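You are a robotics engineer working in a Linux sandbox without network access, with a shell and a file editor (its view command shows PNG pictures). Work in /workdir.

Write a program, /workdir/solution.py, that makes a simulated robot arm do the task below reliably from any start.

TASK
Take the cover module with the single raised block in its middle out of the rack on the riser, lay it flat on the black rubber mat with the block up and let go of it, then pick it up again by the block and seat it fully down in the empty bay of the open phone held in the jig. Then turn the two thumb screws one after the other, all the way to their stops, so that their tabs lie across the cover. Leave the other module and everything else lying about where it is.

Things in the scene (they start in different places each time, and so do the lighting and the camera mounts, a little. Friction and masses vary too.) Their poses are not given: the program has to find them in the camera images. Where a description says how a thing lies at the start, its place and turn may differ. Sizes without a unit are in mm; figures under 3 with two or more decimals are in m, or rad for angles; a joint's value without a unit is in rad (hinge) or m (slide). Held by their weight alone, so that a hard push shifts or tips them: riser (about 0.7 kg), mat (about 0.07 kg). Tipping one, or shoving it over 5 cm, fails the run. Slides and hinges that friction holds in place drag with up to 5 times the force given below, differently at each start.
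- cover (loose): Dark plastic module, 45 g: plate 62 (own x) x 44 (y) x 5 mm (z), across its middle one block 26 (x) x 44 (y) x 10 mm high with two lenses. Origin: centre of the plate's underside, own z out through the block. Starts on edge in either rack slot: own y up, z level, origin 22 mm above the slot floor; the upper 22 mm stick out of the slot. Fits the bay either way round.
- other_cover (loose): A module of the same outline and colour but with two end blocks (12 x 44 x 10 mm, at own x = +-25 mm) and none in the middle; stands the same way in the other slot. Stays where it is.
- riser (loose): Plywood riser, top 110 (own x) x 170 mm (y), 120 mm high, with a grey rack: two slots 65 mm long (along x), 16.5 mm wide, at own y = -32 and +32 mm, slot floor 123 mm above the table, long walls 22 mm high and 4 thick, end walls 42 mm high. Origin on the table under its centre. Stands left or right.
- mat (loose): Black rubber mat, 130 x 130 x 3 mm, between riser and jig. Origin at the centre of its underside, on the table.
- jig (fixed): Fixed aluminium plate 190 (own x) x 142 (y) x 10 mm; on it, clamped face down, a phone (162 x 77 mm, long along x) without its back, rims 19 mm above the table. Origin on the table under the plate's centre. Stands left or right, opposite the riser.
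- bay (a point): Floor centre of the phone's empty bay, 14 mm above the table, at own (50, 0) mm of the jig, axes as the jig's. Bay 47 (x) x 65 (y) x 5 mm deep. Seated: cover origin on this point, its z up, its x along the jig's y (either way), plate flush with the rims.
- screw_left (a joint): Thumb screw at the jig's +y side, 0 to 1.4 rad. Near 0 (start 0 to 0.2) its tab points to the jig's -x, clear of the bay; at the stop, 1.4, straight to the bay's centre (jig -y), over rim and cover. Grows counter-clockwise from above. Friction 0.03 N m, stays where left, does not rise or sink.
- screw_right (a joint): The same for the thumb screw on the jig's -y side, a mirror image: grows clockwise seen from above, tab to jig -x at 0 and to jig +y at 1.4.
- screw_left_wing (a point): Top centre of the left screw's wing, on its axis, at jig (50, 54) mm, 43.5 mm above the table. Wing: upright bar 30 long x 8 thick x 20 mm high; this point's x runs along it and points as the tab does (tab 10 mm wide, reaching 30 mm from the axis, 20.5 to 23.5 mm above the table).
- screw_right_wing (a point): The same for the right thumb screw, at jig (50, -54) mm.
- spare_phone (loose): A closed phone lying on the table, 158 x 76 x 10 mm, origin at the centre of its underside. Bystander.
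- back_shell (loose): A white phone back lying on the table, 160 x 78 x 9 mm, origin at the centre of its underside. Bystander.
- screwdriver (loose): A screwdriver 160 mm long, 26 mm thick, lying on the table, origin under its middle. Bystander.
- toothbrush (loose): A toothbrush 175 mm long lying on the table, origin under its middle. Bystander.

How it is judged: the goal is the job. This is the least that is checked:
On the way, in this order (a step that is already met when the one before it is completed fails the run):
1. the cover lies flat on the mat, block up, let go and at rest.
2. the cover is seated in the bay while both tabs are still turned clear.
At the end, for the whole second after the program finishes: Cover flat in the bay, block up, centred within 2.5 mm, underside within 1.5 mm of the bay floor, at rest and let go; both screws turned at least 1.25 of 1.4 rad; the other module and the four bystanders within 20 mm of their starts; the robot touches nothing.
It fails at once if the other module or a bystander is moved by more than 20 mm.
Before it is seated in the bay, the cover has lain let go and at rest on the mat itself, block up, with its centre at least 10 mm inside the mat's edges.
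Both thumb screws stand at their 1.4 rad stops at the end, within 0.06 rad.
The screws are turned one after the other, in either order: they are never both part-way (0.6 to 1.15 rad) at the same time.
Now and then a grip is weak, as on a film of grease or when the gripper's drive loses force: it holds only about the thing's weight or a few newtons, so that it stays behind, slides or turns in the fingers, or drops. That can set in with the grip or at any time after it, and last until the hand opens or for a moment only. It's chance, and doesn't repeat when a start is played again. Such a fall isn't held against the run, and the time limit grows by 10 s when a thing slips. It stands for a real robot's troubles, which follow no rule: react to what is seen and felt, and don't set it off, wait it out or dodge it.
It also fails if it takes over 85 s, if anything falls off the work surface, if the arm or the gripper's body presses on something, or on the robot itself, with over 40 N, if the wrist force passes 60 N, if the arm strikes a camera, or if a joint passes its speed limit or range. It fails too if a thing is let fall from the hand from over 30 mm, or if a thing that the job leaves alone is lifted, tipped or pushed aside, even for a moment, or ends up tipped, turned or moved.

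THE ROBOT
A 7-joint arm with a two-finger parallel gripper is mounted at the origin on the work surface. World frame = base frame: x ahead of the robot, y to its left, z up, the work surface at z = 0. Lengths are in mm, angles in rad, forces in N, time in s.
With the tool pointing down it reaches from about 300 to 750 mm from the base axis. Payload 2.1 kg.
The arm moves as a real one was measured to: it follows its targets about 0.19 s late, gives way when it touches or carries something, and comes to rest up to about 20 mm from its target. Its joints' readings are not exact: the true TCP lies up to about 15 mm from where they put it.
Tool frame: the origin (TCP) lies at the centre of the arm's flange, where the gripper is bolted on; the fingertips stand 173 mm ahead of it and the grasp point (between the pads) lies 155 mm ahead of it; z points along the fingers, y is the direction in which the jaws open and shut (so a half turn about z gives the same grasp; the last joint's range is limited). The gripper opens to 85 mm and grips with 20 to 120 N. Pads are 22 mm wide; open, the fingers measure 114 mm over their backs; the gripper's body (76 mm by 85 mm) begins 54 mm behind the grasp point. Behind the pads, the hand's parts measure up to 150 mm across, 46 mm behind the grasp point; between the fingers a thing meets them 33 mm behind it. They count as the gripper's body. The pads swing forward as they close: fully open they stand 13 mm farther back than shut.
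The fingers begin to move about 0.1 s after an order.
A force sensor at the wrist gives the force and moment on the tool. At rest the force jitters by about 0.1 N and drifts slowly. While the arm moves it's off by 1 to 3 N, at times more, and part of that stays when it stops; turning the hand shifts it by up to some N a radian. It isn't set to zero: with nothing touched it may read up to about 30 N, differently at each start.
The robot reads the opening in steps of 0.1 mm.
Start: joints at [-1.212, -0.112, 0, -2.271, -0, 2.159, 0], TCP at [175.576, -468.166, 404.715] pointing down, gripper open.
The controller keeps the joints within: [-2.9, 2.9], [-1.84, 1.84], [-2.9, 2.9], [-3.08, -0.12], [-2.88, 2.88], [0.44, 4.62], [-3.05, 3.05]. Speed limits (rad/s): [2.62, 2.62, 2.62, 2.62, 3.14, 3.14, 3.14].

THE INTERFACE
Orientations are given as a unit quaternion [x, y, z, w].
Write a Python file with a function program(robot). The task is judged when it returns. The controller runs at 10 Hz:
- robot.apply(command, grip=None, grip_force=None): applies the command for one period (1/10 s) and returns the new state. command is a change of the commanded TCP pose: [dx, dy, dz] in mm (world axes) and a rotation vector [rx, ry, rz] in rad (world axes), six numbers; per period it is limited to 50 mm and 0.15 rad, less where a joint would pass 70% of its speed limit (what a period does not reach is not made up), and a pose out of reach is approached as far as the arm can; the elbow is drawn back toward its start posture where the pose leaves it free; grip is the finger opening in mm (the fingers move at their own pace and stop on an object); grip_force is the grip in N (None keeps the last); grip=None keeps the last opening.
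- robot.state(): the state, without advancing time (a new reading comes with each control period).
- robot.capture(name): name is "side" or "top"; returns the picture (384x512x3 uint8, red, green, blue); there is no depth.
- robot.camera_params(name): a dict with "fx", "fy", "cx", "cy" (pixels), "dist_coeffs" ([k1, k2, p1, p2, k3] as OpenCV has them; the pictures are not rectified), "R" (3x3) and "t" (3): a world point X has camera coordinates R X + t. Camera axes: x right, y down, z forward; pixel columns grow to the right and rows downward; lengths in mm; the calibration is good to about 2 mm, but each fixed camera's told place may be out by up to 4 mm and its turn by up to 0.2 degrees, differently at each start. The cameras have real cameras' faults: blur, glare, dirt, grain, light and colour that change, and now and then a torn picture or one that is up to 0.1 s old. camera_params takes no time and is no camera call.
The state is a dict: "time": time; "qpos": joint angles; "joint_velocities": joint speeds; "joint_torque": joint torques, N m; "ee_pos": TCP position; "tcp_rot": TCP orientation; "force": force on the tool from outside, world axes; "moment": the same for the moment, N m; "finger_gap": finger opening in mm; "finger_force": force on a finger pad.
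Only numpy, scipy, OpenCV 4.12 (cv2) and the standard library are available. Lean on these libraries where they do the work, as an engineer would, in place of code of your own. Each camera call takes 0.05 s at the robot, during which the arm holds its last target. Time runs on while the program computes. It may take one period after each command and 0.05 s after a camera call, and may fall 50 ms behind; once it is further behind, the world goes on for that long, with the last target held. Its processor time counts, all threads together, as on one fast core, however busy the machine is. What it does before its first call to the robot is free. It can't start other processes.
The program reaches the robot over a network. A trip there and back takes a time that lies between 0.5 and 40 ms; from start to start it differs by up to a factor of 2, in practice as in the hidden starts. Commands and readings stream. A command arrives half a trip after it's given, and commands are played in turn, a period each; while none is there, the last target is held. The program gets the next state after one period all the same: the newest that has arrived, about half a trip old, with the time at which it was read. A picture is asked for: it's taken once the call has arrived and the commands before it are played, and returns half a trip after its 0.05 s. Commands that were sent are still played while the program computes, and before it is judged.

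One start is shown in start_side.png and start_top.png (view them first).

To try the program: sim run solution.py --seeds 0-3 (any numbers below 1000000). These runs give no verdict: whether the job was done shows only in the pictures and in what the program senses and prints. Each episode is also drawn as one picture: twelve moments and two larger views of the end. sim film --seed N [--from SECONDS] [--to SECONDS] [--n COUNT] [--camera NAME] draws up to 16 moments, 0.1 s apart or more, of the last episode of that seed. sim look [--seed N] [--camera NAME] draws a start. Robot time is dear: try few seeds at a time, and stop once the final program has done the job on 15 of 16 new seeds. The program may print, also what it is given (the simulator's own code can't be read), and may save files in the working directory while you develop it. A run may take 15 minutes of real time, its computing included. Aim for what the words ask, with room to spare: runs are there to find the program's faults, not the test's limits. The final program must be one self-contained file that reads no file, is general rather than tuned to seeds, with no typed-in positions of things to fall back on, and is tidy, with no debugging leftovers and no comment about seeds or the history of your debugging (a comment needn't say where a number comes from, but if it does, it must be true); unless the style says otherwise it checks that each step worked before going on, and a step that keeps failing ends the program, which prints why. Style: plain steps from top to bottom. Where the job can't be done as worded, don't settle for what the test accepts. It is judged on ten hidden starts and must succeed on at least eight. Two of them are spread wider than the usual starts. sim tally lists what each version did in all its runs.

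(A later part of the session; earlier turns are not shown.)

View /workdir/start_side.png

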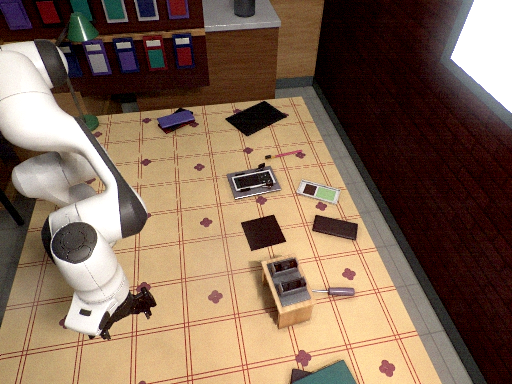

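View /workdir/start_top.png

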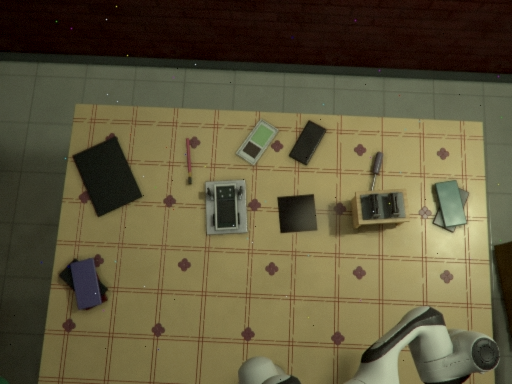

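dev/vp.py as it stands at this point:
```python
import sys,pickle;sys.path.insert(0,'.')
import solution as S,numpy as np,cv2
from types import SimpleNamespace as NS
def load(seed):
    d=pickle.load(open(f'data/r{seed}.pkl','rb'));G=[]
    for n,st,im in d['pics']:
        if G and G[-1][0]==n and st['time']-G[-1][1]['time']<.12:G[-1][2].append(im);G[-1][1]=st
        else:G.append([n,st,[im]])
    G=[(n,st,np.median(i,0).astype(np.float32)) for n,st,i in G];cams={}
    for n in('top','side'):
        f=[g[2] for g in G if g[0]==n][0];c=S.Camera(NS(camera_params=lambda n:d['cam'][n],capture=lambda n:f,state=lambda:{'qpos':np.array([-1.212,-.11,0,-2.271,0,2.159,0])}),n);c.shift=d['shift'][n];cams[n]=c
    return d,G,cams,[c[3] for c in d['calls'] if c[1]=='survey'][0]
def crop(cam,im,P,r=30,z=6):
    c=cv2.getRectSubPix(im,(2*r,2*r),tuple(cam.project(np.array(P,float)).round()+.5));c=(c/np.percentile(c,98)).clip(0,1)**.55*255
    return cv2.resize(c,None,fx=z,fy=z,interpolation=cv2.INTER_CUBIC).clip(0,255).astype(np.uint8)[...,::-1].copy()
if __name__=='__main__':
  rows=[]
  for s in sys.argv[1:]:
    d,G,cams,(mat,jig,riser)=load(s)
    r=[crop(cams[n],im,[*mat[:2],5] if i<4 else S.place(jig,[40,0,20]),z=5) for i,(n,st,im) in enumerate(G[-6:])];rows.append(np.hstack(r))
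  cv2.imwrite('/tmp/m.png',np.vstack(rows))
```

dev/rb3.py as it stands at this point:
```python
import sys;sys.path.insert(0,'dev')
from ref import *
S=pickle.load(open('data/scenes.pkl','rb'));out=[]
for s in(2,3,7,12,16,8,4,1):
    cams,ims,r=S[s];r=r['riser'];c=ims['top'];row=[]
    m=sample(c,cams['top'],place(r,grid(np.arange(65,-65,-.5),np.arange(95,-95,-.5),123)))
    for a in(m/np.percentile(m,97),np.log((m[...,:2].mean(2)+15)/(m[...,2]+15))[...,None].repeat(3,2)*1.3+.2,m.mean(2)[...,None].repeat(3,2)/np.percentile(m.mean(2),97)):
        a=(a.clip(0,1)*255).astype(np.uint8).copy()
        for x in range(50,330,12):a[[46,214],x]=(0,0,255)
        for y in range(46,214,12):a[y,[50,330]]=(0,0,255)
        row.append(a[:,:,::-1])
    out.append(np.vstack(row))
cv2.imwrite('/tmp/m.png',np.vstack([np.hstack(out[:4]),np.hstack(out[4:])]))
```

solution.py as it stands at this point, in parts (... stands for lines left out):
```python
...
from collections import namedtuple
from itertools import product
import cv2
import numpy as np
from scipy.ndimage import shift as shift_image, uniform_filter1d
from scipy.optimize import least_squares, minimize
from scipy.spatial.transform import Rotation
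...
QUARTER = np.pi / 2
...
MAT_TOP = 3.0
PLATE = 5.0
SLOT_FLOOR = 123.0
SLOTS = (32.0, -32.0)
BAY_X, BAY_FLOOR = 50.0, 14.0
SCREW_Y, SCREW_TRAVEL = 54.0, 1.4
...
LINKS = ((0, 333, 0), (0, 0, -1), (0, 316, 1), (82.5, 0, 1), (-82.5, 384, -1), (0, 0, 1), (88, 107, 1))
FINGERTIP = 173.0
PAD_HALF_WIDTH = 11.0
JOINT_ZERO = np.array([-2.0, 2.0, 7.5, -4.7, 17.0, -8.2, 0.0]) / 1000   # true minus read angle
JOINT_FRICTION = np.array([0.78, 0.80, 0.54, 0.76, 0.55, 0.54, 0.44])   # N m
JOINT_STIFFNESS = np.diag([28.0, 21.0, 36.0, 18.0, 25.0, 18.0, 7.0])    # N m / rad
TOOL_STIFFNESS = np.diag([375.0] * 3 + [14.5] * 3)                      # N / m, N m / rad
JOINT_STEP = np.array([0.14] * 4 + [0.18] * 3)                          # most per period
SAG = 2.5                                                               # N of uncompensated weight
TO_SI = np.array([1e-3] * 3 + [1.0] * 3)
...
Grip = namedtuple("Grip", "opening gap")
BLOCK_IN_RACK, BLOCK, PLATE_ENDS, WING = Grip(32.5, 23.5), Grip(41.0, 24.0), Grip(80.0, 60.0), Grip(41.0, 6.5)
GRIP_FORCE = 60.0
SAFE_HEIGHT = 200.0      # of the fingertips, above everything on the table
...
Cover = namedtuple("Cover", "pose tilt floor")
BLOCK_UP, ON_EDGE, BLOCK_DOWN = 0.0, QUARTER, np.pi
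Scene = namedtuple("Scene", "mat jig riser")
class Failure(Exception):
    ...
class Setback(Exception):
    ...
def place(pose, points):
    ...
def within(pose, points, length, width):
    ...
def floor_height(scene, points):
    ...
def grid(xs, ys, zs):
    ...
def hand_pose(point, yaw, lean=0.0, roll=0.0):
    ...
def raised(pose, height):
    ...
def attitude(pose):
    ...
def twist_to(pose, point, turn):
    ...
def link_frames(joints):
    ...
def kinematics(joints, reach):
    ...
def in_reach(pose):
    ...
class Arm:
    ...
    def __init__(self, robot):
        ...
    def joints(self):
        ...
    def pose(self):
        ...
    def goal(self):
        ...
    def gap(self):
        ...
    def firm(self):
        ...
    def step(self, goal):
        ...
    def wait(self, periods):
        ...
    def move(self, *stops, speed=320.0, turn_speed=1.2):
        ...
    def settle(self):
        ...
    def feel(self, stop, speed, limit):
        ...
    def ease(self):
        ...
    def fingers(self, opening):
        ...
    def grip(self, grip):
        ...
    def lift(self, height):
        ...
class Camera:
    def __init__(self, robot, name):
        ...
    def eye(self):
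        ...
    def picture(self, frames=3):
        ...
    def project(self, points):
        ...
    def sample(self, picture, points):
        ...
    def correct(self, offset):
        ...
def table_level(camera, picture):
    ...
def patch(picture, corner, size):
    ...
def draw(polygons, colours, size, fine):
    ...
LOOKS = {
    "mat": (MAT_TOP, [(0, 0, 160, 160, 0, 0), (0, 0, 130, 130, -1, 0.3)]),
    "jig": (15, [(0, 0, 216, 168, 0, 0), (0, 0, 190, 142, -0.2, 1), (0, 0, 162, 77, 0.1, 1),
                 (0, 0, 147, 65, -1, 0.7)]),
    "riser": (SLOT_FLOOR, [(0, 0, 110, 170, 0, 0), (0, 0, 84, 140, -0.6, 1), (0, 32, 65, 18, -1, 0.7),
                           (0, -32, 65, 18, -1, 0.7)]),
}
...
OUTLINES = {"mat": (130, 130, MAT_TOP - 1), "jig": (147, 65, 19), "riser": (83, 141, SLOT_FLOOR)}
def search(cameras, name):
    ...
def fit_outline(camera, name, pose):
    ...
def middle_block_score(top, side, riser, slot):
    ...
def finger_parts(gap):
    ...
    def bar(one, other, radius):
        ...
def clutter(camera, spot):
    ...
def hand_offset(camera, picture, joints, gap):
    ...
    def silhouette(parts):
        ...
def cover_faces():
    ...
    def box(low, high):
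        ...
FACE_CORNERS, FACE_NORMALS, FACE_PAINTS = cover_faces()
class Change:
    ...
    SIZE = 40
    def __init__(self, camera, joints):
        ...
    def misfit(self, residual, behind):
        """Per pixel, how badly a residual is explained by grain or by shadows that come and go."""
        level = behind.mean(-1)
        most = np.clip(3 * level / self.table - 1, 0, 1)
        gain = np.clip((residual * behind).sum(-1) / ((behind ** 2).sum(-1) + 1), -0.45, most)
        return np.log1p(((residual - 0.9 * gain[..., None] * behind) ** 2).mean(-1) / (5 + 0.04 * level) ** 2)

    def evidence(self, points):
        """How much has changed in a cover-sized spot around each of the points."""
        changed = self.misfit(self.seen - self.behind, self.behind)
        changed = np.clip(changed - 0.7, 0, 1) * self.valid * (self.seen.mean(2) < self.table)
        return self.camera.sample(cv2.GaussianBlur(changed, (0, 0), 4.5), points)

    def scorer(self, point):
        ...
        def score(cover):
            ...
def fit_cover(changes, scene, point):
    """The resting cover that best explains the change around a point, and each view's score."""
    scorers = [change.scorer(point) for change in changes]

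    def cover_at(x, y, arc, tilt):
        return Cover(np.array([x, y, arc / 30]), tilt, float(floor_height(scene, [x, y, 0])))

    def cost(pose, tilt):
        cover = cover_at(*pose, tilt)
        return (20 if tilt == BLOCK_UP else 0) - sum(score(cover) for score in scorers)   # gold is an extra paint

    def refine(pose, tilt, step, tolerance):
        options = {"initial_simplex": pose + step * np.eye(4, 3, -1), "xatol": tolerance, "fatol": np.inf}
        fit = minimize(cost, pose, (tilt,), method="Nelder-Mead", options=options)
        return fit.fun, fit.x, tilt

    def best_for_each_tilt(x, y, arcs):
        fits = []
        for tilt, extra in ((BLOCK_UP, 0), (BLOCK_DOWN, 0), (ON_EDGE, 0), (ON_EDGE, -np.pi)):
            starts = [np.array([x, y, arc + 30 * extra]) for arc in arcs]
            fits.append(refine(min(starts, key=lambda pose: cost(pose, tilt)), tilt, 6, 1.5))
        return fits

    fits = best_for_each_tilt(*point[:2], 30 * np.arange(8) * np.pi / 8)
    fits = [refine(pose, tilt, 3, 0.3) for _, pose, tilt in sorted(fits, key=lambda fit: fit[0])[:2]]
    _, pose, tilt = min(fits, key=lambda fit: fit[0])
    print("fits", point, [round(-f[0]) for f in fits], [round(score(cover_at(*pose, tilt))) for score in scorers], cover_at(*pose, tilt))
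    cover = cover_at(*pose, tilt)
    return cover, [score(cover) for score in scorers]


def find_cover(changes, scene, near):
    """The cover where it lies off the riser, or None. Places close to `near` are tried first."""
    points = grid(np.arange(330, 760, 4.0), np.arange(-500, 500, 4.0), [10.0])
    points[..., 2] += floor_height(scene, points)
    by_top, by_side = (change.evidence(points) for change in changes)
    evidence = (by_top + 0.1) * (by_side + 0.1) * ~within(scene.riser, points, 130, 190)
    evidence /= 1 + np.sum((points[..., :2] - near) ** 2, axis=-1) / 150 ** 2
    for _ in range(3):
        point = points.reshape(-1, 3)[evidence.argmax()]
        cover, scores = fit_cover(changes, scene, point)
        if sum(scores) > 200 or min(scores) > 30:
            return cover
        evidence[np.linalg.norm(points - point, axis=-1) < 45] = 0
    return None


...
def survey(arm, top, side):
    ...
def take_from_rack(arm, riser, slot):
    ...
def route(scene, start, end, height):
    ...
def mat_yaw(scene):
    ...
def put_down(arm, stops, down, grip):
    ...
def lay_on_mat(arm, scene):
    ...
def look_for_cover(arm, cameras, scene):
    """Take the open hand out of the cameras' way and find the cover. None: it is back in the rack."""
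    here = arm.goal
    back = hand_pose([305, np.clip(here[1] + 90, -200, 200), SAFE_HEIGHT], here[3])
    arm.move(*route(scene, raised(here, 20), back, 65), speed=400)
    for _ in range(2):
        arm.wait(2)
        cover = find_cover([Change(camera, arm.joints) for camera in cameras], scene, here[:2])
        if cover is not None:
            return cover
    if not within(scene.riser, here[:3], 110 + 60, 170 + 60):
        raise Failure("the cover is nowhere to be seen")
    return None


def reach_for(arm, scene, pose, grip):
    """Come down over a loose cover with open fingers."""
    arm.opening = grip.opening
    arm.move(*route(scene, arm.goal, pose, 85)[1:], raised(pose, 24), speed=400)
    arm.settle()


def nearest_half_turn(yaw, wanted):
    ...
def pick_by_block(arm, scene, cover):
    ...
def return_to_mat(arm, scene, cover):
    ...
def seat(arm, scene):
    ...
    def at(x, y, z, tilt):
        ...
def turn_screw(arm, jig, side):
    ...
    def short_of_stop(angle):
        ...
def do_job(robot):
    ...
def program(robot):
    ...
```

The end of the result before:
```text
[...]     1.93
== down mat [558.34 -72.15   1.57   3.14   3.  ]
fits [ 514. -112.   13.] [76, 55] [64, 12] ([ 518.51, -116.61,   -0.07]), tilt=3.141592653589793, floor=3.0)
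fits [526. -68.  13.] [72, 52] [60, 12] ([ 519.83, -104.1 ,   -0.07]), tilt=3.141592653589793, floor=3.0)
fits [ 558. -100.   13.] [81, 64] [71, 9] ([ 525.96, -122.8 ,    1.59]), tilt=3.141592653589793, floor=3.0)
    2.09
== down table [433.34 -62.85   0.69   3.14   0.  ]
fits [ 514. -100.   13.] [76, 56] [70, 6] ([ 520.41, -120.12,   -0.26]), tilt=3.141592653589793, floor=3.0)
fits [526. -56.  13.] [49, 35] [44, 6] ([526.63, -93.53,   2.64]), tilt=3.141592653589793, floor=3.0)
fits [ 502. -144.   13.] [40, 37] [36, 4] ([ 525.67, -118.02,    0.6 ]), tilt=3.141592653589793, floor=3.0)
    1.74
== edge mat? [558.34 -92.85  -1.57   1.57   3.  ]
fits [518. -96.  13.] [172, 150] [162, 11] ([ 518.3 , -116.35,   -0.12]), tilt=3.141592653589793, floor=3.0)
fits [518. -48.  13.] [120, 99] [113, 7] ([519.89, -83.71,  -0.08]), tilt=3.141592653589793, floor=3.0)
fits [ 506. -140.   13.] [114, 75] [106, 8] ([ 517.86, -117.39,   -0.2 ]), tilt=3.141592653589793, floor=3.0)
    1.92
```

```bash
cd /workdir && python3 - <<'F'
s=open('solution.py').read()
def rep(a,b):
    global s
    assert s.count(a)==1,(a,s.count(a))
    s=s.replace(a,b)
rep(s[s.index("    def best_for_each_tilt"):s.index("    fits = [refine(pose, tilt, 3, 0.3)")],'''    fits = []
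    for tilt, first_yaw in ((BLOCK_UP, 0), (BLOCK_DOWN, 0), (ON_EDGE, 0), (ON_EDGE, -np.pi)):
        starts = [np.array([*point[:2], 30 * (first_yaw + yaw)]) for yaw in np.arange(8) * np.pi / 8]
        fits.append(refine(min(starts, key=lambda pose: cost(pose, tilt)), tilt, 6, 1.5))
''')
rep("np.arange(330, 760, 4.0), np.arange(-500, 500, 4.0)","np.arange(220, 780, 4.0), np.arange(-560, 560, 4.0)")
rep("if sum(scores) > 200 or min(scores) > 30:","if sum(scores) > (100 if min(scores) > 20 else 200):")
rep('''    def evidence(self, points):''','''    def hides(self, cover):
        """Whether the arm is in front of some of a cover."""
        corners = place(cover.pose, grid([-22, 22], [-31, 31], [cover.floor]))
        return self.camera.sample(self.valid, corners).min() < 1

    def evidence(self, points):''')
rep(s[s.index("    here = arm.goal\n    back = hand_pose"):s.index("def reach_for")],'''    here, cover = arm.goal, None
    near_y = np.clip(here[1] + 90, -200, 200)
    for y in (near_y, -np.copysign(250, near_y)):
        back = hand_pose([305, y, SAFE_HEIGHT], here[3])
        arm.move(*route(scene, raised(arm.goal, 20), back, 65), speed=400)
        arm.wait(2)
        changes = [Change(camera, arm.joints) for camera in cameras]
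        cover = find_cover(changes, scene, here[:2]) or cover
        if cover and not any(change.hides(cover) for change in changes):
            break
    if not cover and not within(scene.riser, here[:3], 110 + 60, 170 + 60):
        raise Failure("the cover is nowhere to be seen")
    return cover


''')
open('solution.py','w').write(s)
F
cat > dev/hd.py <<'F'
import sys,time;sys.path.insert(0,'dev')
from vp import *
import builtins
S.print=lambda *a:None
for s in sys.argv[1:]:
    d,G,cams,sc=load(s);scene=S.Scene(*sc)
    for i in range(4,len(G)-1):
        if G[i][0]=='top' and G[i+1][0]=='side' and G[i][1]['time']>12:
            cams['top'].picture=lambda:G[i][2];cams['side'].picture=lambda:G[i+1][2]
            ch=[S.Change(k,G[i][1]['qpos']+S.JOINT_ZERO) for k in cams.values()]
            t=time.process_time();c=S.find_cover(ch,scene,scene.mat[:2]);print(s,c,c and [k.hides(c) for k in ch],round(time.process_time()-t,2))
print([c.eye for c in cams.values()])
F
OMP_NUM_THREADS=1 python3 dev/hd.py 3 5 19 20 7 8 9
OMP_NUM_THREADS=1 python3 - <<'F'
import sys;sys.path.insert(0,'dev')
import pickle,numpy as np
sc=pickle.load(open('data/scenes.pkl','rb'))
np.set_printoptions(suppress=True,precision=2,linewidth=200)
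print(type(sc))
for k,v in (sc.items() if isinstance(sc,dict) else enumerate(sc)):print(k,v)
F
```

```text
3 Cover(pose=array([557.75997798, -21.62305891,   1.81321426]), tilt=0.0, floor=3.0) [np.False_, np.False_] 0.54
5 Cover(pose=array([588.46191566, -29.92548622,   1.26581669]), tilt=0.0, floor=3.0) [np.False_, np.False_] 0.31
19 Cover(pose=array([556.91026342, -94.81836741,   1.69250671]), tilt=0.0, floor=3.0) [np.False_, np.False_] 0.51
20 Cover(pose=array([557.109151  , -92.85827583,   1.67510751]), tilt=0.0, floor=3.0) [np.False_, np.False_] 0.39
7 Cover(pose=array([314.55420525, 344.11601938,   2.5213158 ]), tilt=3.141592653589793, floor=0.0) [np.False_, np.True_] 1.3
7 Cover(pose=array([314.72542563, 344.69287415,   2.51128558]), tilt=3.141592653589793, floor=0.0) [np.False_, np.True_] 1.62
8 Cover(pose=array([ 3.71362230e+02,  1.29935182e+02, -1.37590872e-01]), tilt=0.0, floor=0.0) [np.True_, np.False_] 1.44
8 Cover(pose=array([ 3.70693625e+02,  1.15972559e+02, -1.91703603e-01]), tilt=0.0, floor=0.0) [np.True_, np.False_] 0.55
8 Cover(pose=array([ 4.80766539e+02, -1.08941309e+01, -1.69201885e-01]), tilt=0.0, floor=3.0) [np.False_, np.False_] 0.45
<class 'dict'>
0 ({'top': <per.Camera object at 0x7f8b6c38b8c0>, 'side': <per.Camera object at 0x7f8b69f26c10>}, {'top': array([[[81., 75., 67.],
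        [80., 74., 66.],
        [80., 74., 67.],
        ...,
        [76., 72., 65.],
        [75., 70., 63.],
        [72., 67., 60.]],

       [[83., 76., 68.],
        [83., 76., 68.],
        [79., 73., 65.],
        ...,
        [76., 72., 64.],
        [75., 70., 63.],
        [72., 66., 60.]],

       [[79., 74., 66.],
        [81., 76., 68.],
        [81., 75., 67.],
        ...,
        [78., 73., 66.],
        [78., 73., 65.],
        [73., 67., 61.]],

       ...,

       [[85., 77., 68.],
        [86., 78., 69.],
        [85., 77., 68.],
        ...,
        [51., 44., 39.],
        [50., 44., 39.],
        [49., 43., 37.]],

       [[80., 74., 65.],
        [83., 75., 67.],
        [85., 77., 69.],
        ...,
        [53., 48., 41.],
        [52., 46., 40.],
        [50., 44., 38.]],

       [[80., 74., 64.],
        [80., 74., 65.],
        [80., 74., 65.],
        ...,
        [51., 46., 41.],
        [50., 44., 39.],
        [51., 46., 40.]]], shape=(384, 512, 3), dtype=float32), 'side': array([[[  4.,   0.,   0.],
        [  0.,   0.,   0.],
        [  0.,   0.,   0.],
        ...,
        [ 53.,  11.,   8.],
        [ 52.,   9.,   6.],
        [ 53.,  10.,   8.]],

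       [[  0.,   0.,   0.],
        [  0.,   0.,   0.],
        [  0.,   0.,   0.],
        ...,
        [ 53.,  11.,   9.],
        [ 54.,  11.,   9.],
        [ 53.,  11.,   8.]],

       [[  0.,   0.,   0.],
        [  0.,   0.,   0.],
        [  0.,   0.,   0.],
        ...,
        [ 53.,  11.,   9.],
        [ 52.,  10.,   6.],
        [ 53.,  13.,   9.]],

       ...,

       [[  9.,   0.,   0.],
        [146., 106.,  83.],
        [155., 121.,  89.],
        ...,
        [116., 108., 103.],
        [116., 107., 102.],
        [116., 108., 102.]],

       [[152., 123., 102.],
        [150., 124.,  90.],
        [147., 123.,  84.],
        ...,
        [116., 108., 102.],
        [117., 110., 103.],
        [119., 111., 105.]],

       [[146., 121.,  84.],
        [146., 123.,  84.],
        [143., 121.,  83.],
        ...,
        [117., 108., 103.],
        [117., 110., 103.],
        [116., 108., 103.]]], shape=(384, 512, 3), dtype=float32)}, {'mat': array([527.32, 105.7 ,   0.14]), 'jig': array([ 472.72, -150.9 ,    0.14]), 'riser': array([486.97, 345.92,  -0.28])})
1 ({'top': <per.Camera object at 0x7f8b59d15e50>, 'side': <per.Camera object at 0x7f8b5a4e7bb0>}, {'top': array([[[111.,  81.,  51.],
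        [111.,  81.,  51.],
        [112.,  83.,  52.],
        ...,
        [ 86.,  63.,  40.],
        [ 86.,  63.,  40.],
        [ 87.,  64.,  41.]],

       [[113.,  84.,  54.],
        [114.,  85.,  54.],
        [113.,  84.,  54.],
        ...,
        [ 88.,  66.,  41.],
        [ 87.,  65.,  41.],
        [ 87.,  65.,  41.]],

       [[114.,  86.,  55.],
        [117.,  89.,  60.],
        [116.,  89.,  58.],
        ...,
        [ 87.,  65.,  41.],
        [ 88.,  66.,  42.],
        [ 85.,  63.,  40.]],

       ...,

       [[ 80.,  77.,  69.],
        [ 80.,  78.,  70.],
        [ 83.,  80.,  72.],
        ...,
        [136., 117.,  85.],
        [136., 116.,  84.],
        [136., 117.,  85.]],

       [[ 80.,  78.,  70.],
        [ 81.,  78.,  70.],
        [ 84.,  81.,  73.],
        ...,
        [136., 117.,  85.],
        [134., 115.,  83.],
        [134., 115.,  83.]],

       [[ 80.,  78.,  69.],
        [ 81.,  79.,  70.],
        [ 84.,  81.,  74.],
        ...,
        [136., 117.,  85.],
        [136., 117.,  85.],
        [135., 115.,  84.]]], shape=(384, 512, 3), dtype=float32), 'side': array([[[ 90.,  66., 129.],
        [ 84.,  66., 116.],
        [ 84.,  68., 115.],
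        ...,
        [186., 134.,  84.],
        [183., 129.,  80.],
        [183., 130.,  81.]],

       [[ 66.,  41.,  79.],
        [214., 203., 210.],
        [234., 227., 227.],
        ...,
        [190., 137.,  86.],
        [186., 133.,  83.],
        [182., 129.,  80.]],

       [[255., 255., 255.],
        [255., 255., 255.],
        [255., 255., 252.],
        ...,
        [195., 142.,  90.],
        [190., 137.,  86.],
        [190., 136.,  85.]],

       ...,

       [[229., 201., 150.],
        [229., 200., 148.],
        [229., 200., 150.],
        ...,
        [106.,  75.,  41.],
        [111.,  79.,  45.],
        [110.,  79.,  44.]],

       [[229., 200., 150.],
        [230., 201., 151.],
        [230., 201., 150.],
        ...,
        [105.,  72.,  41.],
        [110.,  77.,  45.],
        [108.,  76.,  44.]],

       [[229., 200., 150.],
        [230., 201., 151.],
        [230., 201., 150.],
        ...,
        [101.,  70.,  39.],
        [108.,  75.,  42.],
        [111.,  77.,  46.]]], shape=(384, 512, 3), dtype=float32)}, {'mat': array([473.28,  76.04,  -0.07]), 'jig': array([500.1 , 353.45,  -0.06]), 'riser': array([ 451.31, -201.54,    0.27])})
2 ({'top': <per.Camera object at 0x7f8b5a4e7ce0>, 'side': <per.Camera object at 0x7f8b59d68950>}, {'top': array([[[70., 62., 43.],
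        [65., 57., 43.],
        [67., 63., 49.],
        ...,
        [61., 58., 42.],
        [57., 52., 41.],
        [60., 52., 39.]],

       [[67., 58., 43.],
        [67., 62., 48.],
        [66., 58., 46.],
        ...,
        [60., 57., 42.],
        [60., 56., 43.],
        [61., 54., 42.]],

       [[65., 58., 43.],
        [67., 60., 48.],
        [66., 60., 49.],
        ...,
        [56., 53., 40.],
        [58., 55., 42.],
        [58., 51., 37.]],

       ...,

       [[38., 24.,  4.],
        [39., 24.,  6.],
        [37., 22.,  5.],
        ...,
        [30., 25., 18.],
        [32., 27., 20.],
        [32., 27., 17.]],

       [[37., 20.,  3.],
        [37., 24.,  7.],
        [39., 26.,  8.],
        ...,
        [30., 25., 17.],
        [29., 22., 19.],
        [26., 19., 16.]],

       [[42., 31.,  7.],
        [36., 26.,  6.],
        [38., 26.,  9.],
        ...,
        [29., 26., 18.],
        [30., 28., 20.],
        [27., 22., 18.]]], shape=(384, 512, 3), dtype=float32), 'side': array([[[  9.,   0.,  23.],
        [  6.,   0.,  21.],
        [  9.,   0.,  26.],
        ...,
        [ 15.,   0.,   0.],
        [ 17.,   0.,   0.],
        [ 18.,   0.,   0.]],

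       [[  0.,   0.,   0.],
        [  0.,   0.,   0.],
        [  5.,   0.,  19.],
        ...,
        [ 15.,   0.,   0.],
        [ 17.,   0.,   0.],
        [ 14.,   0.,   0.]],

       [[ 76.,  70.,  63.],
        [ 61.,  53.,  58.],
        [  0.,   0.,  14.],
        ...,
        [ 21.,   0.,   0.],
        [ 19.,   0.,   0.],
        [ 18.,   0.,   0.]],

       ...,

       [[ 92.,  74.,  48.],
        [ 93.,  75.,  49.],
        [ 90.,  72.,  46.],
        ...,
        [ 99.,  95.,  88.],
        [101.,  97.,  89.],
        [ 98.,  95.,  88.]],

       [[ 92.,  74.,  48.],
        [ 93.,  75.,  49.],
        [ 92.,  74.,  48.],
        ...,
        [ 98.,  97.,  88.],
        [ 99.,  97.,  89.],
        [ 99.,  97.,  88.]],

       [[ 94.,  76.,  50.],
        [ 93.,  75.,  49.],
        [ 93.,  76.,  50.],
        ...,
        [ 99.,  97.,  88.],
        [ 98.,  95.,  86.],
        [ 98.,  97.,  88.]]], shape=(384, 512, 3), dtype=float32)}, {'mat': array([576.42, -35.52,  -0.03]), 'jig': array([ 526.63, -290.8 ,   -0.26]), 'riser': array([525.83, 218.62,  -0.26])})
3 ({'top': <per.Camera object at 0x7f8b59d845a0>, 'side': <per.Camera object at 0x7f8b59d847c0>}, {'top': array([[[49., 34., 17.],
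        [46., 32., 16.],
        [49., 34., 17.],
        ...,
        [33., 24.,  8.],
        [34., 24.,  9.],
        [32., 21.,  6.]],

       [[46., 32., 16.],
        [46., 31., 15.],
        [46., 32., 15.],
        ...,
        [36., 24.,  9.],
        [37., 26.,  9.],
        [37., 24.,  7.]],

       [[45., 31., 15.],
        [45., 32., 15.],
        [43., 29., 13.],
        ...,
        [37., 26., 10.],
        [37., 25.,  9.],
        [37., 25.,  9.]],

       ...,

       [[28., 50., 32.],
        [29., 49., 32.],
        [29., 45., 31.],
        ...,
        [34., 32., 26.],
        [34., 30., 25.],
        [33., 29., 24.]],

       [[28., 50., 32.],
        [28., 49., 33.],
        [29., 49., 32.],
        ...,
        [36., 32., 26.],
        [32., 30., 24.],
        [32., 28., 24.]],

       [[26., 48., 32.],
        [28., 49., 32.],
        [28., 49., 31.],
        ...,
        [36., 33., 26.],
        [33., 30., 24.],
        [31., 29., 21.]]], shape=(384, 512, 3), dtype=float32), 'side': array([[[ 72.,  58.,  41.],
        [ 71.,  55.,  41.],
        [ 71.,  55.,  40.],
        ...,
        [110.,  76.,  36.],
        [111.,  76.,  36.],
        [114.,  81.,  39.]],

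       [[ 70.,  55.,  39.],
        [ 71.,  55.,  40.],
        [ 70.,  54.,  40.],
        ...,
        [107.,  74.,  33.],
        [111.,  77.,  37.],
        [112.,  79.,  37.]],

       [[ 71.,  55.,  44.],
        [ 71.,  55.,  44.],
        [ 70.,  55.,  42.],
        ...,
        [110.,  76.,  33.],
        [106.,  72.,  32.],
        [108.,  75.,  35.]],

       ...,

       [[128.,  97.,  52.],
        [126.,  95.,  52.],
        [126.,  95.,  52.],
        ...,
        [ 17.,   0.,   0.],
        [ 32.,  11.,   0.],
        [ 33.,  11.,   0.]],

       [[126.,  94.,  52.],
        [129.,  97.,  53.],
        [128.,  97.,  53.],
        ...,
        [ 32.,  18.,   0.],
        [ 30.,  10.,   0.],
        [ 28.,   8.,   0.]],

       [[128.,  97.,  53.],
        [129.,  97.,  53.],
        [128.,  95.,  52.],
        ...,
        [ 50.,  40.,  18.],
        [ 22.,   4.,   0.],
        [ 32.,  13.,   0.]]], shape=(384, 512, 3), dtype=float32)}, {'mat': array([556.  , -25.83,  -0.03]), 'jig': array([534.09, 231.16,  -0.2 ]), 'riser': array([ 506.73, -288.87,    0.05])})
4 ({'top': <per.Camera object at 0x7f8b6f142a50>, 'side': <per.Camera object at 0x7f8b5b15e350>}, {'top': array([[[70., 64., 46.],
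        [69., 63., 46.],
        [72., 66., 49.],
        ...,
        [80., 75., 56.],
        [73., 68., 51.],
        [73., 67., 51.]],

       [[72., 66., 49.],
        [74., 67., 51.],
        [74., 68., 51.],
        ...,
        [80., 76., 57.],
        [74., 68., 52.],
        [74., 68., 52.]],

       [[73., 67., 50.],
        [75., 68., 51.],
        [75., 68., 51.],
        ...,
        [80., 76., 57.],
        [77., 73., 55.],
        [74., 69., 52.]],

       ...,

       [[67., 62., 45.],
        [67., 62., 45.],
        [69., 65., 49.],
        ...,
        [87., 73., 55.],
        [90., 77., 58.],
        [88., 76., 57.]],

       [[68., 63., 46.],
        [67., 62., 46.],
        [68., 64., 48.],
        ...,
        [88., 74., 57.],
        [88., 75., 57.],
        [88., 76., 57.]],

       [[69., 64., 49.],
        [70., 64., 48.],
        [69., 64., 49.],
        ...,
        [89., 75., 58.],
        [88., 75., 57.],
        [89., 76., 57.]]], shape=(384, 512, 3), dtype=float32), 'side': array([[[ 11.,  10.,   0.],
        [  0.,   0.,   0.],
        [  0.,   0.,   0.],
        ...,
        [120.,  72.,  30.],
        [129.,  77.,  36.],
        [126.,  74.,  35.]],

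       [[108., 103.,  89.],
        [  2.,   0.,   0.],
        [  0.,   0.,   0.],
        ...,
        [124.,  76.,  28.],
        [117.,  68.,  23.],
        [120.,  74.,  36.]],

       [[ 37.,  32.,   9.],
        [ 49.,  46.,  26.],
        [ 54.,  40.,  19.],
        ...,
        [121.,  68.,  23.],
        [120.,  67.,  28.],
        [123.,  70.,  28.]],

       ...,

       [[239., 165., 101.],
        [241., 165., 103.],
        [241., 167.,  99.],
        ...,
        [ 70.,  62.,  36.],
        [ 68.,  57.,  36.],
        [ 72.,  62.,  37.]],

       [[241., 170., 105.],
        [240., 169., 105.],
        [239., 165., 102.],
        ...,
        [ 72.,  62.,  37.],
        [ 72.,  59.,  39.],
        [ 72.,  58.,  39.]],

       [[240., 168., 106.],
        [241., 165., 107.],
        [238., 152.,  98.],
        ...,
        [ 70.,  57.,  35.],
        [ 74.,  58.,  37.],
        [ 67.,  55.,  39.]]], shape=(384, 512, 3), dtype=float32)}, {'mat': array([483.48, -61.24,  -0.03]), 'jig': array([ 443.22, -347.79,   -0.2 ]), 'riser': array([508.97, 185.48,  -0.27])})
5 ({'top': <per.Camera object at 0x7f8b6f1486e0>, 'side': <per.Camera object at 0x7f8b59d45f40>}, {'top': array([[[37., 14., 15.],
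        [34., 13., 13.],
        [37., 14., 14.],
        ...,
        [27., 10., 10.],
        [27.,  9., 10.],
        [27.,  9., 10.]],

       [[39., 16., 17.],
        [39., 16., 16.],
        [39., 16., 16.],
        ...,
        [29., 13., 13.],
        [29., 12., 13.],
        [29., 12., 12.]],

       [[42., 19., 18.],
        [40., 16., 17.],
        [38., 15., 16.],
        ...,
        [29., 12., 10.],
        [27.,  9.,  9.],
        [28., 10., 12.]],

       ...,

       [[92., 91., 88.],
        [93., 93., 89.],
        [92., 92., 88.],
        ...,
        [48., 46., 43.],
        [46., 45., 42.],
        [48., 46., 43.]],

       [[91., 91., 87.],
        [92., 92., 88.],
        [92., 91., 87.],
        ...,
        [46., 46., 43.],
        [48., 46., 43.],
        [48., 48., 44.]],

       [[93., 93., 89.],
        [91., 90., 86.],
        [92., 92., 88.],
        ...,
        [46., 46., 43.],
        [46., 46., 43.],
        [45., 44., 42.]]], shape=(384, 512, 3), dtype=float32), 'side': array([[[ 55.,  35.,  18.],
        [ 71.,  50.,  32.],
        [ 62.,  44.,  27.],
        ...,
        [111.,  49.,  45.],
        [116.,  52.,  46.],
        [111.,  45.,  41.]],

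       [[ 61.,  36.,  33.],
        [ 61.,  40.,  36.],
        [ 66.,  42.,  45.],
        ...,
        [112.,  46.,  44.],
        [116.,  50.,  48.],
< truncated lines 558-1369 >
...{'top': <per.Camera object at 0x7f8b59d822d0>, 'side': <per.Camera object at 0x7f8b59d82450>}, {'top': array([[[17.,  3.,  2.],
        [15.,  3.,  0.],
        [18.,  6.,  3.],
        ...,
        [15.,  3.,  0.],
        [16.,  2.,  0.],
        [17.,  6.,  4.]],

       [[10.,  0.,  0.],
        [13.,  1.,  0.],
        [15.,  3.,  0.],
        ...,
        [18.,  6.,  4.],
        [14.,  1.,  1.],
        [16.,  4.,  3.]],

       [[18.,  5.,  4.],
        [13.,  1.,  0.],
        [15.,  3.,  1.],
        ...,
        [19.,  6.,  4.],
        [16.,  2.,  0.],
        [18.,  4.,  0.]],

       ...,

       [[42., 37., 28.],
        [43., 39., 30.],
        [45., 41., 32.],
        ...,
        [80., 77., 65.],
        [80., 78., 66.],
        [80., 76., 65.]],

       [[44., 39., 31.],
        [44., 40., 31.],
        [44., 40., 31.],
        ...,
        [77., 75., 63.],
        [78., 75., 63.],
        [78., 74., 63.]],

       [[48., 41., 32.],
        [46., 42., 33.],
        [45., 41., 31.],
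        ...,
        [78., 76., 64.],
        [80., 77., 65.],
        [77., 74., 63.]]], shape=(384, 512, 3), dtype=float32), 'side': array([[[ 21.,  24.,  22.],
        [ 17.,  17.,  19.],
        [  9.,  11.,  13.],
        ...,
        [ 74.,  36.,  27.],
        [ 64.,  23.,  18.],
        [ 67.,  23.,  19.]],

       [[ 19.,  22.,  23.],
        [ 17.,  21.,  22.],
        [ 13.,  14.,  14.],
        ...,
        [ 83.,  40.,  32.],
        [ 66.,  23.,  15.],
        [ 75.,  27.,  26.]],

       [[  1.,   1.,   6.],
        [ 13.,  15.,  17.],
        [ 10.,  13.,   9.],
        ...,
        [ 79.,  37.,  32.],
        [ 64.,  23.,  18.],
        [ 66.,  22.,  17.]],

       ...,

       [[154., 128.,  89.],
        [155., 130.,  92.],
        [155., 130.,  90.],
        ...,
        [ 94.,  63.,  44.],
        [ 97.,  66.,  44.],
        [ 99.,  66.,  44.]],

       [[152., 126.,  88.],
        [156., 129.,  92.],
        [156., 129.,  90.],
        ...,
        [ 95.,  66.,  44.],
        [ 94.,  63.,  41.],
        [ 97.,  64.,  44.]],

       [[152., 126.,  90.],
        [154., 128.,  89.],
        [155., 130.,  89.],
        ...,
        [ 95.,  66.,  44.],
        [ 95.,  64.,  44.],
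        [ 93.,  61.,  44.]]], shape=(384, 512, 3), dtype=float32)}, {'mat': array([558.72,  58.3 ,   0.07]), 'jig': array([569.44, 305.95,   0.13]), 'riser': array([ 522.3 , -214.26,    0.22])})
15 ({'top': <per.Camera object at 0x7f8b59d825d0>, 'side': <per.Camera object at 0x7f8b59d82750>}, {'top': array([[[22.,  7.,  4.],
        [20.,  6.,  4.],
        [22.,  9.,  7.],
        ...,
        [41., 21.,  7.],
        [41., 21.,  7.],
        [40., 21.,  6.]],

       [[20.,  6.,  4.],
        [21.,  6.,  4.],
        [18.,  5.,  2.],
        ...,
        [38., 18.,  4.],
        [40., 20.,  7.],
        [40., 19.,  7.]],

       [[21.,  8.,  5.],
        [19.,  5.,  3.],
        [21.,  7.,  5.],
        ...,
        [38., 19.,  5.],
        [34., 18.,  4.],
        [36., 17.,  5.]],

       ...,

       [[39., 31., 22.],
        [37., 30., 21.],
        [38., 30., 21.],
        ...,
        [76., 67., 55.],
        [75., 67., 55.],
        [74., 66., 55.]],

       [[38., 30., 21.],
        [37., 29., 21.],
        [34., 28., 19.],
        ...,
        [75., 67., 56.],
        [74., 66., 54.],
        [74., 67., 54.]],

       [[36., 29., 20.],
        [38., 30., 22.],
        [39., 30., 22.],
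        ...,
        [74., 66., 54.],
        [74., 65., 54.],
        [73., 67., 54.]]], shape=(384, 512, 3), dtype=float32), 'side': array([[[ 48.,  30.,  64.],
        [ 45.,  27.,  39.],
        [ 50.,  31.,  19.],
        ...,
        [ 27.,   0.,   0.],
        [ 35.,   2.,   0.],
        [ 41.,   6.,   4.]],

       [[ 36.,  18.,  54.],
        [ 35.,  18.,  37.],
        [ 32.,  15.,  18.],
        ...,
        [ 18.,   0.,   0.],
        [ 28.,   0.,   0.],
        [ 28.,   0.,   0.]],

       [[ 37.,  21.,  55.],
        [ 35.,  21.,  50.],
        [  0.,   0.,   0.],
        ...,
        [ 23.,   0.,   0.],
        [ 23.,   0.,   0.],
        [ 19.,   0.,   0.]],

       ...,

       [[105.,  84.,  53.],
        [106.,  85.,  54.],
        [106.,  86.,  54.],
        ...,
        [132., 126., 112.],
        [133., 126., 114.],
        [132., 126., 114.]],

       [[105.,  85.,  54.],
        [106.,  85.,  54.],
        [106.,  85.,  54.],
        ...,
        [132., 126., 114.],
        [132., 126., 114.],
        [133., 126., 114.]],

       [[105.,  85.,  53.],
        [106.,  85.,  54.],
        [106.,  84.,  53.],
        ...,
        [132., 126., 114.],
        [132., 126., 112.],
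        [132., 126., 114.]]], shape=(384, 512, 3), dtype=float32)}, {'mat': array([457.67,  41.26,   0.03]), 'jig': array([ 377.15, -252.92,   -0.09]), 'riser': array([420.28, 309.89,  -0.28])})
16 ({'top': <per.Camera object at 0x7f8b59d828d0>, 'side': <per.Camera object at 0x7f8b59d82a50>}, {'top': array([[[ 88.,  77.,  64.],
        [ 89.,  74.,  64.],
        [ 90.,  77.,  65.],
        ...,
        [100.,  84.,  68.],
        [101.,  87.,  72.],
        [ 99.,  84.,  66.]],

       [[ 88.,  76.,  64.],
        [ 87.,  76.,  63.],
        [ 88.,  77.,  64.],
        ...,
        [100.,  87.,  72.],
        [100.,  86.,  69.],
        [ 97.,  84.,  66.]],

       [[ 90.,  76.,  62.],
        [ 92.,  79.,  66.],
        [ 89.,  75.,  63.],
        ...,
        [ 98.,  84.,  67.],
        [ 98.,  83.,  69.],
        [ 99.,  81.,  69.]],

       ...,

       [[ 57.,  45.,  37.],
        [ 55.,  40.,  33.],
        [ 54.,  41.,  32.],
        ...,
        [ 89.,  73.,  63.],
        [ 91.,  77.,  64.],
        [ 91.,  78.,  66.]],

       [[ 53.,  40.,  32.],
        [ 52.,  39.,  30.],
        [ 53.,  42.,  30.],
        ...,
        [ 89.,  74.,  61.],
        [ 87.,  73.,  61.],
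        [ 88.,  75.,  63.]],

       [[ 54.,  40.,  31.],
        [ 50.,  39.,  30.],
        [ 51.,  41.,  29.],
        ...,
        [ 88.,  74.,  61.],
        [ 87.,  70.,  61.],
        [ 88.,  73.,  62.]]], shape=(384, 512, 3), dtype=float32), 'side': array([[[ 18.,   0.,   0.],
        [ 18.,   0.,   0.],
        [ 19.,   0.,   0.],
        ...,
        [ 17.,   0.,   0.],
        [ 19.,   0.,   0.],
        [ 24.,   0.,   0.]],

       [[ 22.,   0.,   0.],
        [ 21.,   0.,   0.],
        [ 22.,   0.,   0.],
        ...,
        [ 19.,   0.,   0.],
        [ 19.,   0.,   0.],
        [ 27.,   0.,   0.]],

       [[ 21.,   0.,   0.],
        [ 23.,   0.,   0.],
        [ 21.,   0.,   0.],
        ...,
        [ 22.,   0.,   0.],
        [ 17.,   0.,   0.],
        [ 24.,   0.,   0.]],

       ...,

       [[ 71.,  27.,  19.],
        [ 95.,  46.,  27.],
        [134.,  88.,  61.],
        ...,
        [136., 128., 121.],
        [136., 129., 121.],
        [136., 128., 120.]],

       [[146., 112.,  84.],
        [181., 145., 110.],
        [181., 147., 108.],
        ...,
        [136., 128., 119.],
        [134., 126., 119.],
        [134., 126., 120.]],

       [[151., 126.,  86.],
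        [173., 147., 101.],
        [174., 148., 103.],
        ...,
        [134., 128., 120.],
        [137., 129., 120.],
        [137., 129., 120.]]], shape=(384, 512, 3), dtype=float32)}, {'mat': array([543.38,  46.71,  -0.14]), 'jig': array([507.27, 319.73,   0.21]), 'riser': array([ 484.81, -231.31,   -0.09])})
17 ({'top': <per.Camera object at 0x7f8b59d82bd0>, 'side': <per.Camera object at 0x7f8b59d82d50>}, {'top': array([[[78., 74., 63.],
        [76., 72., 61.],
        [77., 73., 61.],
        ...,
        [68., 64., 54.],
        [69., 66., 55.],
        [72., 68., 57.]],

       [[74., 70., 58.],
        [77., 74., 62.],
        [78., 74., 62.],
        ...,
        [72., 68., 57.],
        [73., 69., 60.],
        [73., 69., 58.]],

       [[79., 76., 64.],
        [73., 69., 57.],
        [79., 76., 64.],
        ...,
        [73., 69., 58.],
        [75., 72., 61.],
        [75., 72., 61.]],

       ...,

       [[65., 61., 51.],
        [65., 61., 50.],
        [67., 63., 52.],
        ...,
        [44., 40., 32.],
        [44., 41., 32.],
        [42., 39., 31.]],

       [[66., 62., 51.],
        [62., 57., 46.],
        [63., 58., 48.],
        ...,
        [49., 44., 37.],
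        [44., 40., 32.],
        [44., 40., 32.]],

       [[62., 57., 46.],
        [65., 62., 51.],
        [63., 60., 49.],
        ...,
        [49., 44., 37.],
        [45., 41., 33.],
        [43., 38., 31.]]], shape=(384, 512, 3), dtype=float32), 'side': array([[[172., 163., 160.],
        [138., 136., 133.],
        [134., 132., 124.],
        ...,
        [ 41.,   4.,   0.],
        [ 44.,  10.,   5.],
        [ 42.,  11.,   2.]],

       [[ 74.,  64.,  72.],
        [ 83.,  80.,  83.],
        [ 63.,  55.,  61.],
        ...,
        [ 42.,   2.,   8.],
        [ 52.,  14.,   8.],
        [ 50.,  11.,   5.]],

       [[ 58.,  53.,  53.],
        [ 55.,  53.,  52.],
        [ 59.,  53.,  50.],
        ...,
        [ 49.,  14.,   1.],
        [ 50.,  14.,   8.],
        [ 44.,   6.,   2.]],

       ...,

       [[133., 110.,  75.],
        [132., 107.,  74.],
        [136., 111.,  74.],
        ...,
        [103., 102.,  85.],
        [107., 102.,  89.],
        [108., 103.,  93.]],

       [[137., 110.,  68.],
        [126., 106.,  67.],
        [132., 111.,  72.],
        ...,
        [107., 103.,  86.],
        [106., 103.,  90.],
        [106.,  99.,  89.]],

       [[134., 110.,  70.],
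        [130., 106.,  72.],
        [133., 110.,  76.],
        ...,
        [103.,  98.,  85.],
        [101., 101.,  86.],
        [105., 102.,  88.]]], shape=(384, 512, 3), dtype=float32)}, {'mat': array([427.39,  21.3 ,  -0.17]), 'jig': array([ 396.83, -238.8 ,    0.07]), 'riser': array([491.  , 279.92,  -0.09])})
18 ({'top': <per.Camera object at 0x7f8b59d82ed0>, 'side': <per.Camera object at 0x7f8b59d83050>}, {'top': array([[[ 66.,  25.,  22.],
        [ 67.,  26.,  21.],
        [ 70.,  30.,  26.],
        ...,
        [ 58.,  22.,  17.],
        [ 61.,  24.,  18.],
        [ 62.,  22.,  18.]],

       [[ 68.,  28.,  22.],
        [ 67.,  27.,  22.],
        [ 69.,  29.,  25.],
        ...,
        [ 55.,  17.,  13.],
        [ 57.,  20.,  15.],
        [ 58.,  21.,  16.]],

       [[ 75.,  34.,  27.],
        [ 74.,  32.,  27.],
        [ 73.,  31.,  27.],
        ...,
        [ 58.,  22.,  17.],
        [ 58.,  20.,  16.],
        [ 60.,  22.,  17.]],

       ...,

       [[124., 112., 101.],
        [124., 113., 102.],
        [124., 112., 101.],
        ...,
        [128., 117., 108.],
        [128., 117., 107.],
        [129., 117., 107.]],

       [[124., 113., 102.],
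        [124., 112., 101.],
        [124., 113., 102.],
        ...,
        [128., 117., 107.],
        [128., 117., 107.],
        [127., 116., 105.]],

       [[125., 112., 102.],
        [124., 112., 101.],
        [124., 113., 101.],
        ...,
        [127., 116., 105.],
        [128., 116., 105.],
        [127., 116., 105.]]], shape=(384, 512, 3), dtype=float32), 'side': array([[[ 57.,  49.,  58.],
        [ 42.,  42.,  41.],
        [ 44.,  48.,  48.],
        ...,
        [124.,  71.,  63.],
        [132.,  75.,  67.],
        [143.,  81.,  76.]],

       [[ 50.,  39.,  35.],
        [218., 216., 191.],
        [209., 210., 185.],
        ...,
        [133.,  79.,  71.],
        [138.,  79.,  72.],
        [145.,  81.,  77.]],

       [[255., 255., 255.],
        [255., 255., 255.],
        [255., 255., 255.],
        ...,
        [133.,  77.,  70.],
        [139.,  83.,  76.],
        [143.,  83.,  75.]],

       ...,

       [[255., 255., 255.],
        [255., 255., 255.],
        [255., 255., 255.],
        ...,
        [ 42.,  18.,  18.],
        [ 40.,  17.,  15.],
        [ 33.,  13.,  10.]],

       [[255., 255., 255.],
        [255., 255., 247.],
        [255., 245., 232.],
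        ...,
        [ 42.,  15.,  17.],
        [ 41.,  18.,  18.],
        [ 41.,  18.,  18.]],

       [[245., 173., 157.],
        [255., 226., 201.],
        [255., 255., 244.],
        ...,
        [ 37.,  13.,  10.],
        [ 37.,  14.,  11.],
        [ 40.,  18.,  15.]]], shape=(384, 512, 3), dtype=float32)}, {'mat': array([455.87,  42.24,   0.16]), 'jig': array([464.09, 324.69,   0.05]), 'riser': array([ 491.51, -211.32,   -0.25])})
19 ({'top': <per.Camera object at 0x7f8b59d831d0>, 'side': <per.Camera object at 0x7f8b59d83350>}, {'top': array([[[67., 57., 50.],
        [64., 55., 48.],
        [65., 56., 50.],
        ...,
        [70., 61., 53.],
        [69., 61., 53.],
        [70., 62., 54.]],

       [[65., 56., 50.],
        [65., 56., 49.],
        [64., 55., 48.],
        ...,
        [74., 65., 57.],
        [72., 62., 55.],
        [70., 61., 54.]],

       [[67., 58., 52.],
        [66., 56., 50.],
        [65., 56., 50.],
        ...,
        [72., 63., 55.],
        [73., 63., 55.],
        [72., 62., 54.]],

       ...,

       [[38., 30., 25.],
        [33., 27., 20.],
        [37., 28., 22.],
        ...,
        [57., 48., 41.],
        [58., 48., 42.],
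        [60., 49., 42.]],

       [[39., 30., 25.],
        [36., 28., 22.],
        [37., 30., 24.],
        ...,
        [56., 46., 40.],
        [57., 48., 41.],
        [57., 48., 41.]],

       [[36., 29., 22.],
        [38., 31., 25.],
        [38., 30., 25.],
        ...,
        [58., 49., 42.],
        [60., 50., 43.],
        [61., 51., 44.]]], shape=(384, 512, 3), dtype=float32), 'side': array([[[115., 110., 105.],
        [116., 111., 106.],
        [117., 114., 107.],
        ...,
        [ 18.,   0.,   0.],
        [ 18.,   0.,   0.],
        [ 15.,   0.,   0.]],

       [[114., 110., 103.],
        [111., 107., 102.],
        [114., 110., 103.],
        ...,
        [ 15.,   0.,   0.],
        [ 19.,   0.,   0.],
        [ 18.,   0.,   0.]],

       [[112., 108., 102.],
        [111., 108., 102.],
        [112., 108., 101.],
        ...,
        [ 18.,   0.,   0.],
        [ 17.,   0.,   0.],
        [ 18.,   0.,   0.]],

       ...,

       [[151., 126.,  88.],
        [152., 128.,  89.],
        [152., 128.,  89.],
        ...,
        [110., 105.,  98.],
        [111., 106.,  99.],
        [111., 105.,  99.]],

       [[151., 128.,  89.],
        [152., 128.,  89.],
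        [154., 128.,  89.],
        ...,
        [111., 106., 101.],
        [111., 106.,  99.],
        [110., 105.,  98.]],

       [[152., 126.,  88.],
        [152., 128.,  88.],
        [154., 129.,  89.],
        ...,
        [111., 106.,  99.],
        [111., 107., 101.],
        [111., 106.,  98.]]], shape=(384, 512, 3), dtype=float32)}, {'mat': array([556.89, -88.83,  -0.04]), 'jig': array([494.33, 179.82,   0.02]), 'riser': array([ 457.58, -361.03,   -0.27])})
Traceback (most recent call last):
  File "/workdir/dev/hd.py", line 6, in <module>
    d,G,cams,sc=load(s);scene=S.Scene(*sc)
                ~~~~^^^
  File "/workdir/dev/vp.py", line 5, in load
    d=pickle.load(open(f'data/r{seed}.pkl','rb'));G=[]
                  ~~~~^^^^^^^^^^^^^^^^^^^^^^^^^^
FileNotFoundError: [Errno 2] No such file or directory: 'data/r9.pkl'
```

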